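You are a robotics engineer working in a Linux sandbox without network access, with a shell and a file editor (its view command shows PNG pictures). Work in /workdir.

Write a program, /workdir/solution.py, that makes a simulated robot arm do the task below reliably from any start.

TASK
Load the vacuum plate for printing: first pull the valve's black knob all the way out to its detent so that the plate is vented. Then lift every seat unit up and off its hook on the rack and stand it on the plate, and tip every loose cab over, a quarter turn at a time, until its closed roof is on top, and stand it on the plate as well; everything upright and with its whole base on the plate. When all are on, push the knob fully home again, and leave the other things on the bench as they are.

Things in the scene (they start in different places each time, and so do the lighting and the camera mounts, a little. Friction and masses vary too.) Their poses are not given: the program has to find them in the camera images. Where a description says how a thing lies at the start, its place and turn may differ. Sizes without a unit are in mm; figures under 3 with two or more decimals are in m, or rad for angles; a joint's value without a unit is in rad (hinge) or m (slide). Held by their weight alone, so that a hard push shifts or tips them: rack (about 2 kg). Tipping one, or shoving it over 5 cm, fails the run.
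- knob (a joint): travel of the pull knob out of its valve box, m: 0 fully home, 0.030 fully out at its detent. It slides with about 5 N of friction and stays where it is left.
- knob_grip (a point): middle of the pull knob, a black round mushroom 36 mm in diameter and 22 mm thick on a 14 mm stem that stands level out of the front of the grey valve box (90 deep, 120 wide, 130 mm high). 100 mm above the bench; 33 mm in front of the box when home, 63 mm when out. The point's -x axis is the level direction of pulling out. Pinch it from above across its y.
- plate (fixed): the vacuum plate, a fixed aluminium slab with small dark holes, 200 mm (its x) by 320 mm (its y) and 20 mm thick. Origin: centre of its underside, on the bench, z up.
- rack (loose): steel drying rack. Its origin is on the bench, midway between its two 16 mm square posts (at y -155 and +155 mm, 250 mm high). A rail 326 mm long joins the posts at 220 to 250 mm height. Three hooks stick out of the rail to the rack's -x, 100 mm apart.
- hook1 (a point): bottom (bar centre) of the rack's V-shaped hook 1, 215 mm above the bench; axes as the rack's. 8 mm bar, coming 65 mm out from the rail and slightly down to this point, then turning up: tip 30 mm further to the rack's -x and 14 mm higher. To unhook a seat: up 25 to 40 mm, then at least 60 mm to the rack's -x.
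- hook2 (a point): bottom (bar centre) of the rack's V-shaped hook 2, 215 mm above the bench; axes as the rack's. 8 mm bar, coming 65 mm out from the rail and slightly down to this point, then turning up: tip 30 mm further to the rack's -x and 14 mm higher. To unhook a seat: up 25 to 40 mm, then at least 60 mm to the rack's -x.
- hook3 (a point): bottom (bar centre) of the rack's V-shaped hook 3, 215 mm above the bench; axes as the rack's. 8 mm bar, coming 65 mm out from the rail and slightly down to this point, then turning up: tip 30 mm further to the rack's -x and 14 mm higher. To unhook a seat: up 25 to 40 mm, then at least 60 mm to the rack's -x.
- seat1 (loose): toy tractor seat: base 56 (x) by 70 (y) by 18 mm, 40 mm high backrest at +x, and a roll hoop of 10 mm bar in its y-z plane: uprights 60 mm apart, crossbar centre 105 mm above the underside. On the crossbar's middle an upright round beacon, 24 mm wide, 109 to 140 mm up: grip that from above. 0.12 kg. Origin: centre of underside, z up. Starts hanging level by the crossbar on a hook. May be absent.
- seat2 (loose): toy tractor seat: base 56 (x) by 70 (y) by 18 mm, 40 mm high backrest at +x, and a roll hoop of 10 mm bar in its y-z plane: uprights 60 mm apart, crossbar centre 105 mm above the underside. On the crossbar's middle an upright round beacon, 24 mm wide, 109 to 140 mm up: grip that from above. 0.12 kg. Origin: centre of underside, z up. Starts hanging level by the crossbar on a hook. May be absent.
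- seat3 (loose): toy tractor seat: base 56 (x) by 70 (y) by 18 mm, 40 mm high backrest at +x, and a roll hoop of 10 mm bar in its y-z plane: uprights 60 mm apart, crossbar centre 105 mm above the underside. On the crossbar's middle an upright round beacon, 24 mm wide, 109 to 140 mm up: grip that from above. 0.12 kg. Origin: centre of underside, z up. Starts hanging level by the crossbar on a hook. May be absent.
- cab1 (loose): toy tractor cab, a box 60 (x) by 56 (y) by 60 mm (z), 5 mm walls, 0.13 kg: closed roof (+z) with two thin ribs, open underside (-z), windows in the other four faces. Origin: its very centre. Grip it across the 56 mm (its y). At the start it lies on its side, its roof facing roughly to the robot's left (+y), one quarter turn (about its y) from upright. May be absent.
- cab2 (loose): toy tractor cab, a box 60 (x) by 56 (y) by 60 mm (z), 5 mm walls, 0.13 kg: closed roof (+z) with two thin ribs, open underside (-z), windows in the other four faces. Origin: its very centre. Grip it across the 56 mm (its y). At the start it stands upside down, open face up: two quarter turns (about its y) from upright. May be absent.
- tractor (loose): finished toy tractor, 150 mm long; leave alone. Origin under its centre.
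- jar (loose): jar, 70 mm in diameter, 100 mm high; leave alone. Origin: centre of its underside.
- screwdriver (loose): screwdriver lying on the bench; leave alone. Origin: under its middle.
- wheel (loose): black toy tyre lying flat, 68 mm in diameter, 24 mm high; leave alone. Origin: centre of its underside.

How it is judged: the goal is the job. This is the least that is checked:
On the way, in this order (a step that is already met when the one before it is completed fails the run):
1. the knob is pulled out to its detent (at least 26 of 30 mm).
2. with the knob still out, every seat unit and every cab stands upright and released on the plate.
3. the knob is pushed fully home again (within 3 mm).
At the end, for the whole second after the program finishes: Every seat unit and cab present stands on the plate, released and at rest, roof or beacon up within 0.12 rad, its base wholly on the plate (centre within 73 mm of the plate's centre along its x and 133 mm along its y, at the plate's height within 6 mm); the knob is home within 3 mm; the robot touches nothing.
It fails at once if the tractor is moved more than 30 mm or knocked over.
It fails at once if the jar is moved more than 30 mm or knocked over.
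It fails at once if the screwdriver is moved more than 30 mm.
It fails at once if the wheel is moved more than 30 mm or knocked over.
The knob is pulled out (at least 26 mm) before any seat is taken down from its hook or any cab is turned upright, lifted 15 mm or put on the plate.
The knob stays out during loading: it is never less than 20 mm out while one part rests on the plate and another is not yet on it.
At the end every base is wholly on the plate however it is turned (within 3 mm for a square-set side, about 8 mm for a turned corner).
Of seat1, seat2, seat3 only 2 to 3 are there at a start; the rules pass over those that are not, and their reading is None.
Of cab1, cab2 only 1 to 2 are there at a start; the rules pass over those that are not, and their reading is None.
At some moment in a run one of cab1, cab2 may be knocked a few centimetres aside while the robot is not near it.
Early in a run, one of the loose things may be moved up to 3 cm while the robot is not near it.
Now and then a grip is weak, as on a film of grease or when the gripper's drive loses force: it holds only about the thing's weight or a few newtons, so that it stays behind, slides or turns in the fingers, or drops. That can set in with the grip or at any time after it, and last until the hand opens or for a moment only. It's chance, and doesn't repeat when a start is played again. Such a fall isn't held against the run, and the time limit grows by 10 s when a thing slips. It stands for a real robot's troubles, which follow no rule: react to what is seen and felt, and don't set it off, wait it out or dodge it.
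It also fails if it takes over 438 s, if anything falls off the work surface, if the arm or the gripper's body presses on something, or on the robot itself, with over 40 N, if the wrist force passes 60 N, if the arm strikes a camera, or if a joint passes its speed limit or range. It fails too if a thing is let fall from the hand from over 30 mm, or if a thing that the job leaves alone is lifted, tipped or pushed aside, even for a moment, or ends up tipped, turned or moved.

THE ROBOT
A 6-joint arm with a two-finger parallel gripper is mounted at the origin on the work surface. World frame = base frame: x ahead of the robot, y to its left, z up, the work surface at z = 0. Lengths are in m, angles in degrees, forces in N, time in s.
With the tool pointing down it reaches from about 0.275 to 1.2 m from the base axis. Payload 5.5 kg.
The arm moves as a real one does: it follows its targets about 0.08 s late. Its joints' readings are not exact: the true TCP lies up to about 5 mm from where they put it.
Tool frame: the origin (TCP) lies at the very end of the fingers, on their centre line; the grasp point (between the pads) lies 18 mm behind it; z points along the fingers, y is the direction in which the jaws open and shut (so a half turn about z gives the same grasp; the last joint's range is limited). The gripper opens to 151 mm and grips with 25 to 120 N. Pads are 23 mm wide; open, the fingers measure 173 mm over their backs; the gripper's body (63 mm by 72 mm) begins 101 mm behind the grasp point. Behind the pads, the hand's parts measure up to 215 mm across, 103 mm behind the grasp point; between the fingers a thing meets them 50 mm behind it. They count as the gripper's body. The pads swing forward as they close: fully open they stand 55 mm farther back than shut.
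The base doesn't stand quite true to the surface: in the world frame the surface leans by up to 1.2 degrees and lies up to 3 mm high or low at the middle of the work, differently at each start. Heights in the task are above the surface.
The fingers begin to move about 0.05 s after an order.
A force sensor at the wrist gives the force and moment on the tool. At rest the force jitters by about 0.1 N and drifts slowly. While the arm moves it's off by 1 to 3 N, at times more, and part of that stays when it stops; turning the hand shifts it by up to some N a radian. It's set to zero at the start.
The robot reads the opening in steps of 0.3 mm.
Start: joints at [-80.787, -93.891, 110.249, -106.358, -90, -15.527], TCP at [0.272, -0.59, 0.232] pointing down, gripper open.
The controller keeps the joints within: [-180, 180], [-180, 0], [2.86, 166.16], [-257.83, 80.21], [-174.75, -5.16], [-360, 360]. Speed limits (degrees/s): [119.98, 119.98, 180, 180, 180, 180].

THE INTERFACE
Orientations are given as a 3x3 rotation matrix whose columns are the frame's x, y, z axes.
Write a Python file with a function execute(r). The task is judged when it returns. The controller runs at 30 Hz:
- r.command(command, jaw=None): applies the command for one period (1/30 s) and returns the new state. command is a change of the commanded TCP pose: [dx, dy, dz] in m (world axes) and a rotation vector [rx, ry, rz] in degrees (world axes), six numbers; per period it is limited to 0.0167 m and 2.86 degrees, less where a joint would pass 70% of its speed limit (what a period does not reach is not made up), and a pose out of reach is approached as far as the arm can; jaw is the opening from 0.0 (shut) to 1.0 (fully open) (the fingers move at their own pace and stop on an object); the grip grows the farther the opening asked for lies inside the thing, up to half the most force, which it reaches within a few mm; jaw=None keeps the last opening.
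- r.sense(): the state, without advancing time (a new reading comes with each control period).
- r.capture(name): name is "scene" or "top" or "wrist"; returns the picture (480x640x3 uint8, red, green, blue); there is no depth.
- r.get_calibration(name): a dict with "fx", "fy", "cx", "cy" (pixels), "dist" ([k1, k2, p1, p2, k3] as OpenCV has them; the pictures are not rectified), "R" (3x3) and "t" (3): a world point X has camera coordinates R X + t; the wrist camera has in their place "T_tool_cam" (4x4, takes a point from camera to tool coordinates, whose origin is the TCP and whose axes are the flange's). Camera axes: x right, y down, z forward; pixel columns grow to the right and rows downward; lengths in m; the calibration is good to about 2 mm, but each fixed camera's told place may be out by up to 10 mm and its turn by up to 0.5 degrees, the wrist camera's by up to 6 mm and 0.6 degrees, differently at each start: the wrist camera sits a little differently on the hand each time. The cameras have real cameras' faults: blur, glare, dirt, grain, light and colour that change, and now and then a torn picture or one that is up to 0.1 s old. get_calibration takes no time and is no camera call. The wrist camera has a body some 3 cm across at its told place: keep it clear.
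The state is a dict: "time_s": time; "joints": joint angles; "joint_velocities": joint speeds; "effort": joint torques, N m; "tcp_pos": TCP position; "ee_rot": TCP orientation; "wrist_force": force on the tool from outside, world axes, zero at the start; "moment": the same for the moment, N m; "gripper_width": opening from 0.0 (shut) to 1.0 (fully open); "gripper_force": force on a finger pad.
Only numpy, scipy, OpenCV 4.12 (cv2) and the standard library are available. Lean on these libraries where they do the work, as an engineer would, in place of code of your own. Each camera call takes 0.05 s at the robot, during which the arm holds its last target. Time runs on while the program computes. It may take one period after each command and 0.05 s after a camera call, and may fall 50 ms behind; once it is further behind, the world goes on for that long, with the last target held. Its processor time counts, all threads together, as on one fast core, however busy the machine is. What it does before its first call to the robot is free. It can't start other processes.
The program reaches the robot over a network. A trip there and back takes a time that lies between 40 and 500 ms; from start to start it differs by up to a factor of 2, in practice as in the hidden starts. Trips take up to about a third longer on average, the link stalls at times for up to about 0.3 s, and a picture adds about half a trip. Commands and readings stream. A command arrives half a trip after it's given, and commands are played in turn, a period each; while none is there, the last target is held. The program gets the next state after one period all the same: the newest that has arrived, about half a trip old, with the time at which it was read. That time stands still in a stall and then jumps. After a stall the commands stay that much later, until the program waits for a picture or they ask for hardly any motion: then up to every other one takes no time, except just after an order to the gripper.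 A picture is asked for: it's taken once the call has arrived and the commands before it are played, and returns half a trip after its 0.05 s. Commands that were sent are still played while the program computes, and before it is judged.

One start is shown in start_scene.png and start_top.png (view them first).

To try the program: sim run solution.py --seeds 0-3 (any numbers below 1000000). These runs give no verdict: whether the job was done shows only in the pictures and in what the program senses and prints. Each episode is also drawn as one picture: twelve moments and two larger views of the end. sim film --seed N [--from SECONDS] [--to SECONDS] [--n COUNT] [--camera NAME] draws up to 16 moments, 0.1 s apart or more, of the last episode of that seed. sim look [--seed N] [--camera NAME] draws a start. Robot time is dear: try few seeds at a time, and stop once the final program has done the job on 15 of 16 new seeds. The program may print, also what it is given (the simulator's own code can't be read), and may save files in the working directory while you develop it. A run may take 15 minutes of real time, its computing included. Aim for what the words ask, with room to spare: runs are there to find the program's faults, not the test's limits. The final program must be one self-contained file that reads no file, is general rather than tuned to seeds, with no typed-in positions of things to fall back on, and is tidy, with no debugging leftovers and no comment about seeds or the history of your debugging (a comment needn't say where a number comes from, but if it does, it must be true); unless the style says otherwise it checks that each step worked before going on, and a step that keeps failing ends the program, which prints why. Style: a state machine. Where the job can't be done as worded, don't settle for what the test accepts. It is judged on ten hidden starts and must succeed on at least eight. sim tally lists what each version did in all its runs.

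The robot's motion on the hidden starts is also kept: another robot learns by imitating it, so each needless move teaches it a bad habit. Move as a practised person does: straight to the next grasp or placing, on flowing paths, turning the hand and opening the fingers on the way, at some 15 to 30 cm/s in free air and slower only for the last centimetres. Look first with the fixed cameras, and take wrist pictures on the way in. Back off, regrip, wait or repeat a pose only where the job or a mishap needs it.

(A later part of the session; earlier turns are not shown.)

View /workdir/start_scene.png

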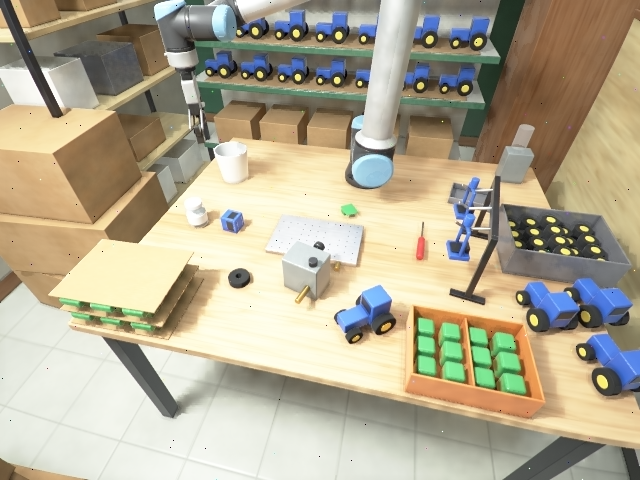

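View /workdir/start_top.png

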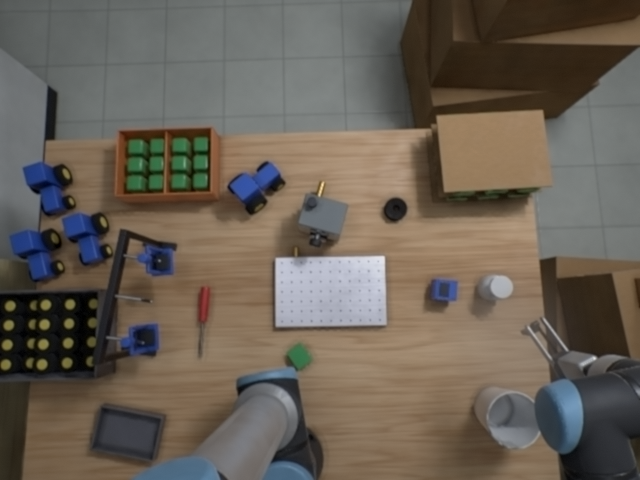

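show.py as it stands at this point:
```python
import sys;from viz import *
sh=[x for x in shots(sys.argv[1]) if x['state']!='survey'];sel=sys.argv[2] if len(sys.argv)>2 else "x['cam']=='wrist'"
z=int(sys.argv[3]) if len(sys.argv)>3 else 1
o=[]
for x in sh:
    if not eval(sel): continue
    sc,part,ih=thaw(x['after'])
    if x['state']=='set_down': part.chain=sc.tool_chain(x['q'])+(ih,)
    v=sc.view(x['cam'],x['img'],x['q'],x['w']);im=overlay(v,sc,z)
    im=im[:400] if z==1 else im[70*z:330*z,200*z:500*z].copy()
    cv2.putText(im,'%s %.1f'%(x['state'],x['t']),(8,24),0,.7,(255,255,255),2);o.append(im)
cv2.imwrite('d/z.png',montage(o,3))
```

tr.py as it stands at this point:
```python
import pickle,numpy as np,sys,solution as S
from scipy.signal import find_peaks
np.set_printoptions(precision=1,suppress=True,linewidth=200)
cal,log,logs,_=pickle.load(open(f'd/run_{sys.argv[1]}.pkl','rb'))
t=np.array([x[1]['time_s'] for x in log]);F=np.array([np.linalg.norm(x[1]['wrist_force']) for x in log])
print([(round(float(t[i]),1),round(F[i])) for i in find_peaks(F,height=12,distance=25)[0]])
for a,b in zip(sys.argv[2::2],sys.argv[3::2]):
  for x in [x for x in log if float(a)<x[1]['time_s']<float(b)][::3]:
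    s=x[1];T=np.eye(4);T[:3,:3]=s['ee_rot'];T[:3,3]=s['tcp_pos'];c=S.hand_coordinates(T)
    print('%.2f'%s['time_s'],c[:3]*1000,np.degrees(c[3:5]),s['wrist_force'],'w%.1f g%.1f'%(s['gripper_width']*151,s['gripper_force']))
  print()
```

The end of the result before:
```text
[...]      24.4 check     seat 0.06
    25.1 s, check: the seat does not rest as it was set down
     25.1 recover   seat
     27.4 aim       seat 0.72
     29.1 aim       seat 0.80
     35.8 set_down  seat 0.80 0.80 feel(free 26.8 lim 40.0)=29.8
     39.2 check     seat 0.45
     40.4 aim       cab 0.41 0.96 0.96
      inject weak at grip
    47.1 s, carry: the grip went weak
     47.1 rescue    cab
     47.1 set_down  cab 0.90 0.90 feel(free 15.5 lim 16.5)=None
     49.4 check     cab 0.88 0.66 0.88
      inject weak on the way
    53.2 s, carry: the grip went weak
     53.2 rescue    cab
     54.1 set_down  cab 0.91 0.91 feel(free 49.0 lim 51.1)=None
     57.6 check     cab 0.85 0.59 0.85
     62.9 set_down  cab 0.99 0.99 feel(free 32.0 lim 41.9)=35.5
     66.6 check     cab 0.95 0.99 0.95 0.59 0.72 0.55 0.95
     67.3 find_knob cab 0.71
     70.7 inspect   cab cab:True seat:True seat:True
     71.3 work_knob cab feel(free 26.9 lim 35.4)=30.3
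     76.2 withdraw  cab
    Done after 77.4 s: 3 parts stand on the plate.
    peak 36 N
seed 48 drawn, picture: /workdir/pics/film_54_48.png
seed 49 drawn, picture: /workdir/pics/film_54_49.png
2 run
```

```bash
cd /workdir && python3 show.py 6d31 "16<x['t']<44 or 57<x['t']<70" 1; cp d/z.png d/y.png; python3 show.py c7dc "15<x['t']<41" 1; python3 tr.py 6d31 22 24.2 36 43; python3 tr.py c7dc 7.5 9.7
```

View /workdir/d/y.png

View /workdir/d/z.png

```text
[(10.5, 27), (23.6, 23), (69.4, 25), (78.3, 37)]
22.02 [489.4  12.7 180.8] [-86.7 -34.2] [ 0.2  0.3 -0.8] w22.8 g19.0
22.12 [494.4   0.7 167.8] [-82.7 -40. ] [ 0.2 -0.  -1.9] w22.8 g19.0
22.22 [498.   -7.2 158.6] [-79.8 -43.9] [-0.2  0.  -2.8] w22.8 g19.0
22.82 [501.9 -13.7 151.7] [-77.2 -47.2] [-0.5 -0.1 -0.8] w22.8 g19.0
22.94 [501.9 -13.7 151.7] [-77.2 -47.2] [-0.4 -0.  -0.7] w22.8 g19.0
23.04 [501.9 -13.7 151.7] [-77.2 -47.2] [-0.3  0.3 -0.8] w22.8 g19.0
23.14 [501.9 -13.7 151.6] [-77.2 -47.2] [-0.3 -0.  -0.7] w22.8 g19.0
23.24 [501.9 -13.7 150.5] [-77.2 -47.2] [ 0.1 -0.2 -0.3] w22.8 g19.0
23.33 [502.  -13.8 147.1] [-77.2 -47.2] [-0.1  0.  -0.4] w22.8 g19.0
23.43 [501.9 -13.8 141.4] [-77.2 -47.2] [-0.6 -0.2 -1.1] w22.8 g19.0
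23.53 [501.8 -13.9 135.4] [-77.2 -47.2] [-0.7 -0.2 -0.3] w22.8 g19.0
23.63 [502.5 -14.2 130.3] [-77.3 -47.3] [-4.2 -5.8 15.1] w22.8 g19.0
23.73 [502.3 -14.2 125.6] [-77.3 -47.3] [-2.7 -4.1 10.2] w22.8 g19.0
23.82 [502.2 -14.2 123.1] [-77.3 -47.3] [-3.1 -4.3 10.1] w22.8 g19.0
23.94 [501.2 -14.2 124.3] [-77.2 -47.2] [-2.4 -1.3 -7.8] w22.8 g19.0

36.03 [417.9  17.6 167.2] [-90.    0.7] [ 0.9 -2.3 -2.4] w22.8 g18.3
36.65 [422.3  10.5 163.8] [-88.5   0.8] [-0.3 -0.  -1.3] w22.8 g18.3
36.76 [422.3  10.5 163.8] [-88.5   0.8] [-0.4 -0.2 -1.4] w22.8 g18.3
36.85 [422.3  10.5 163.8] [-88.5   0.8] [-0.5 -0.2 -1.4] w22.8 g18.3
36.95 [422.4  10.5 163.7] [-88.5   0.8] [-0.4 -0.2 -1. ] w22.8 g18.3
37.06 [422.4  10.4 161.7] [-88.5   0.8] [-0.5 -0.3 -0.7] w22.8 g18.3
37.16 [422.4  10.4 157. ] [-88.5   0.8] [-0.7 -0.2 -1.4] w22.8 g18.3
37.25 [422.3  10.4 151.5] [-88.5   0.8] [-0.7  0.  -1.3] w22.8 g18.3
37.36 [422.2  10.3 145. ] [-88.5   0.8] [-0.2 -0.2 -1.8] w22.8 g18.3
37.46 [422.1  10.3 140. ] [-88.5   0.8] [-0.6  0.  -1.7] w22.8 g18.3
37.55 [422.   10.3 137. ] [-88.5   0.8] [-0.2  0.1 -1.6] w22.8 g18.3
37.65 [422.1  10.3 135.3] [-88.5   0.8] [-0.3  0.1 -1.4] w22.8 g18.3
37.76 [422.1  10.3 134.4] [-88.5   0.8] [-0.4 -0.2 -1.3] w22.8 g18.3
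37.85 [422.1  10.3 134. ] [-88.5   0.8] [-0.3 -0.1 -1.3] w22.8 g18.3
37.95 [422.1  10.3 133.7] [-88.5   0.8] [-0.3 -0.1 -1.2] w22.8 g18.3
38.06 [422.1  10.2 133.4] [-88.5   0.8] [-0.3  0.  -1.4] w22.8 g18.3
38.15 [422.1  10.2 133.1] [-88.5   0.8] [-0.2 -0.1 -1.5] w22.8 g18.3
38.25 [422.1  10.2 132.9] [-88.5   0.8] [-0.2 -0.1 -1.3] w22.8 g18.3
38.35 [422.1  10.2 132.7] [-88.5   0.8] [-0.3 -0.1 -1.4] w22.8 g18.3
38.44 [422.1  10.2 132.4] [-88.5   0.8] [-0.1  0.  -1.3] w22.8 g18.3
38.55 [422.1  10.2 132.1] [-88.5   0.8] [-0.2  0.1 -1.2] w22.8 g18.3
38.65 [422.1  10.2 131.9] [-88.5   0.8] [-0.2 -0.2 -1.1] w22.8 g18.3
38.76 [422.1  10.2 131.6] [-88.5   0.8] [-0.3 -0.1 -1.2] w22.8 g18.3
38.86 [422.1  10.2 131.3] [-88.5   0.8] [-0.2 -0.  -1.2] w22.8 g18.3
38.96 [422.1  10.2 131. ] [-88.5   0.8] [-0.2 -0.3 -1.3] w22.8 g18.3
39.05 [422.1  10.2 130.8] [-88.5   0.8] [-0.7  0.1 -0.3] w22.8 g18.4
39.16 [422.2  10.2 130.7] [-88.5   0.8] [-0.8  0.4  1.5] w22.8 g18.6
39.24 [422.3  10.2 130.5] [-88.5   0.8] [-0.9  0.6  1.6] w22.8 g18.7
39.36 [422.3  10.2 130.2] [-88.5   0.8] [-1.1  0.5  1.7] w22.8 g18.8
39.46 [422.3  10.2 129.9] [-88.5   0.8] [-1.   0.4  1.9] w22.8 g18.9
39.56 [422.3  10.2 129.8] [-88.5   0.8] [-0.9  0.4  2. ] w22.8 g18.9
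39.65 [422.3  10.2 129.6] [-88.5   0.8] [-0.9  0.5  2. ] w22.8 g19.0
39.73 [422.3  10.2 129.4] [-88.5   0.8] [-0.9  0.2  2. ] w22.8 g19.1
39.86 [422.3  10.1 129.1] [-88.5   0.8] [-0.9  0.   2. ] w22.8 g19.3
39.96 [422.3  10.1 128.9] [-88.5   0.8] [-1.  -0.   2.3] w22.8 g19.4
40.06 [422.3  10.1 128.8] [-88.5   0.8] [-0.9 -0.1  2.2] w22.8 g19.4
40.16 [422.3  10.1 128.6] [-88.5   0.8] [-1.1 -0.2  2.2] w22.8 g19.5
40.25 [422.3  10.1 128.3] [-88.5   0.8] [-1.1 -0.2  2.1] w22.8 g19.7
40.35 [422.3  10.1 128.1] [-88.5   0.8] [-1.  -0.2  2. ] w22.8 g19.8
40.46 [422.3  10.1 128. ] [-88.5   0.8] [-1.  -0.1  2.4] w22.8 g19.9
40.55 [422.3  10.1 127.8] [-88.5   0.8] [-1.2 -0.2  2.2] w22.8 g20.0
40.66 [422.3  10.1 127.5] [-88.5   0.8] [-0.9 -0.3  2.1] w22.8 g20.1
40.73 [422.3  10.1 127.3] [-88.5   0.8] [-1.  -0.3  2.3] w22.8 g20.3
40.85 [422.3  10.1 127.1] [-88.5   0.8] [-1.1 -0.4  2.3] w22.8 g20.3
40.96 [422.3  10.1 126.9] [-88.5   0.8] [-1.  -0.1  2.2] w22.8 g20.5
41.06 [422.3  10.1 126.7] [-88.5   0.8] [-1.2 -0.2  2.4] w22.8 g20.6
41.15 [422.3  10.1 126.5] [-88.5   0.8] [-1.  -0.1  2.5] w22.8 g20.7
41.24 [422.3  10.1 126.3] [-88.5   0.8] [-1.  -0.1  2.5] w22.8 g20.8
41.36 [422.3  10.1 126.1] [-88.5   0.8] [-1.  -0.2  2.5] w22.8 g20.9
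41.45 [422.3  10.1 125.9] [-88.5   0.8] [-1.1 -0.4  2.6] w22.8 g21.1
41.56 [422.3  10.1 125.7] [-88.5   0.8] [-0.9 -0.5  2.6] w22.8 g21.2
41.66 [422.3  10.1 125.5] [-88.5   0.8] [-1.  -0.4  2.4] w22.8 g21.3
41.76 [422.3  10.1 125.3] [-88.5   0.8] [-1.1 -0.3  2.7] w22.8 g21.4
41.85 [422.3  10.1 125.1] [-88.5   0.8] [-0.9 -0.   2.7] w22.8 g21.5
41.96 [422.3  10.1 124.9] [-88.5   0.8] [-1.1 -0.2  2.6] w22.8 g21.7
42.05 [422.3  10.1 124.7] [-88.5   0.8] [-1.  -0.3  2.6] w22.8 g21.8
42.16 [422.3  10.1 124.5] [-88.5   0.8] [-0.9 -0.4  2.7] w22.8 g21.9
42.26 [422.3  10.  124.3] [-88.5   0.8] [-0.9  0.   2.7] w22.8 g22.0
42.36 [422.3  10.  124.1] [-88.5   0.8] [-1.2 -0.1  2.8] w22.8 g22.2
42.46 [422.3  10.  123.9] [-88.5   0.8] [-0.9 -0.2  2.9] w22.8 g22.3
42.54 [422.3  10.  123.7] [-88.5   0.8] [-1.  -0.3  2.8] w22.8 g22.3
42.63 [422.3  10.  123.6] [-88.5   0.8] [-0.9 -0.2  2.6] w22.8 g22.5
42.76 [422.3  10.  123.3] [-88.5   0.8] [-0.9 -0.4  2.3] w22.8 g22.7
42.86 [422.1  10.1 123.9] [-88.5   0.8] [-0.4 -0.1  0.3] w27.7 g0.0

[(9.2, 31), (66.7, 23), (76.2, 36)]
7.51 [ 545.8 -147.    85.3] [-11.5   0.7] [-2.2  4.9  6.8] w34.8 g18.9
7.60 [ 545.8 -147.    85.3] [-11.5   0.7] [-2.1  4.7  6.8] w34.8 g18.9
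7.70 [ 545.8 -147.    85.4] [-11.5   0.7] [-2.   4.5  6.6] w34.8 g18.9
7.80 [ 545.8 -147.    85.4] [-11.5   0.7] [-2.1  4.3  6.6] w34.8 g18.8
7.91 [ 545.7 -147.1   85.4] [-11.5   0.7] [2.5 3.3 3.9] w34.8 g18.7
8.00 [ 544.2 -146.7   85.5] [-11.5   0.7] [ 6.6  1.8 -0.5] w34.8 g18.6
8.10 [ 539.6 -145.7   85.5] [-11.5   0.7] [ 7.3  1.8 -1.3] w34.8 g18.6
8.21 [ 533.3 -144.4   85.6] [-11.5   0.7] [ 7.3  2.2 -1.9] w34.8 g18.6
8.30 [ 527.9 -143.2   85.6] [-11.5   0.7] [ 6.8  2.4 -2.6] w34.8 g18.6
8.39 [ 523.5 -142.3   85.6] [-11.5   0.7] [ 5.7  2.7 -2.3] w34.8 g18.6
8.50 [ 520.5 -141.6   85.7] [-11.5   0.7] [ 6.1  2.6 -2.1] w34.8 g18.6
8.59 [ 519.2 -141.4   85.7] [-11.5   0.7] [ 6.2  2.4 -2.1] w34.8 g18.6
8.71 [ 518.4 -141.2   85.7] [-11.5   0.7] [ 6.2  2.5 -2. ] w34.8 g18.6
8.81 [ 518.  -141.1   85.7] [-11.5   0.7] [ 7.9  2.  -2.8] w34.8 g18.5
8.91 [ 517.9 -141.1   85.8] [-11.5   0.6] [12.5  0.8 -7.1] w34.8 g18.4
9.01 [ 517.8 -141.    85.9] [-11.5   0.6] [ 17.1  -0.1 -10.7] w34.8 g18.3
9.11 [ 517.7 -141.    85.9] [-11.5   0.6] [ 21.4  -1.3 -14.4] w34.8 g18.2
9.20 [ 517.6 -141.    86. ] [-11.5   0.5] [ 24.9  -2.2 -17.6] w34.8 g18.1
```

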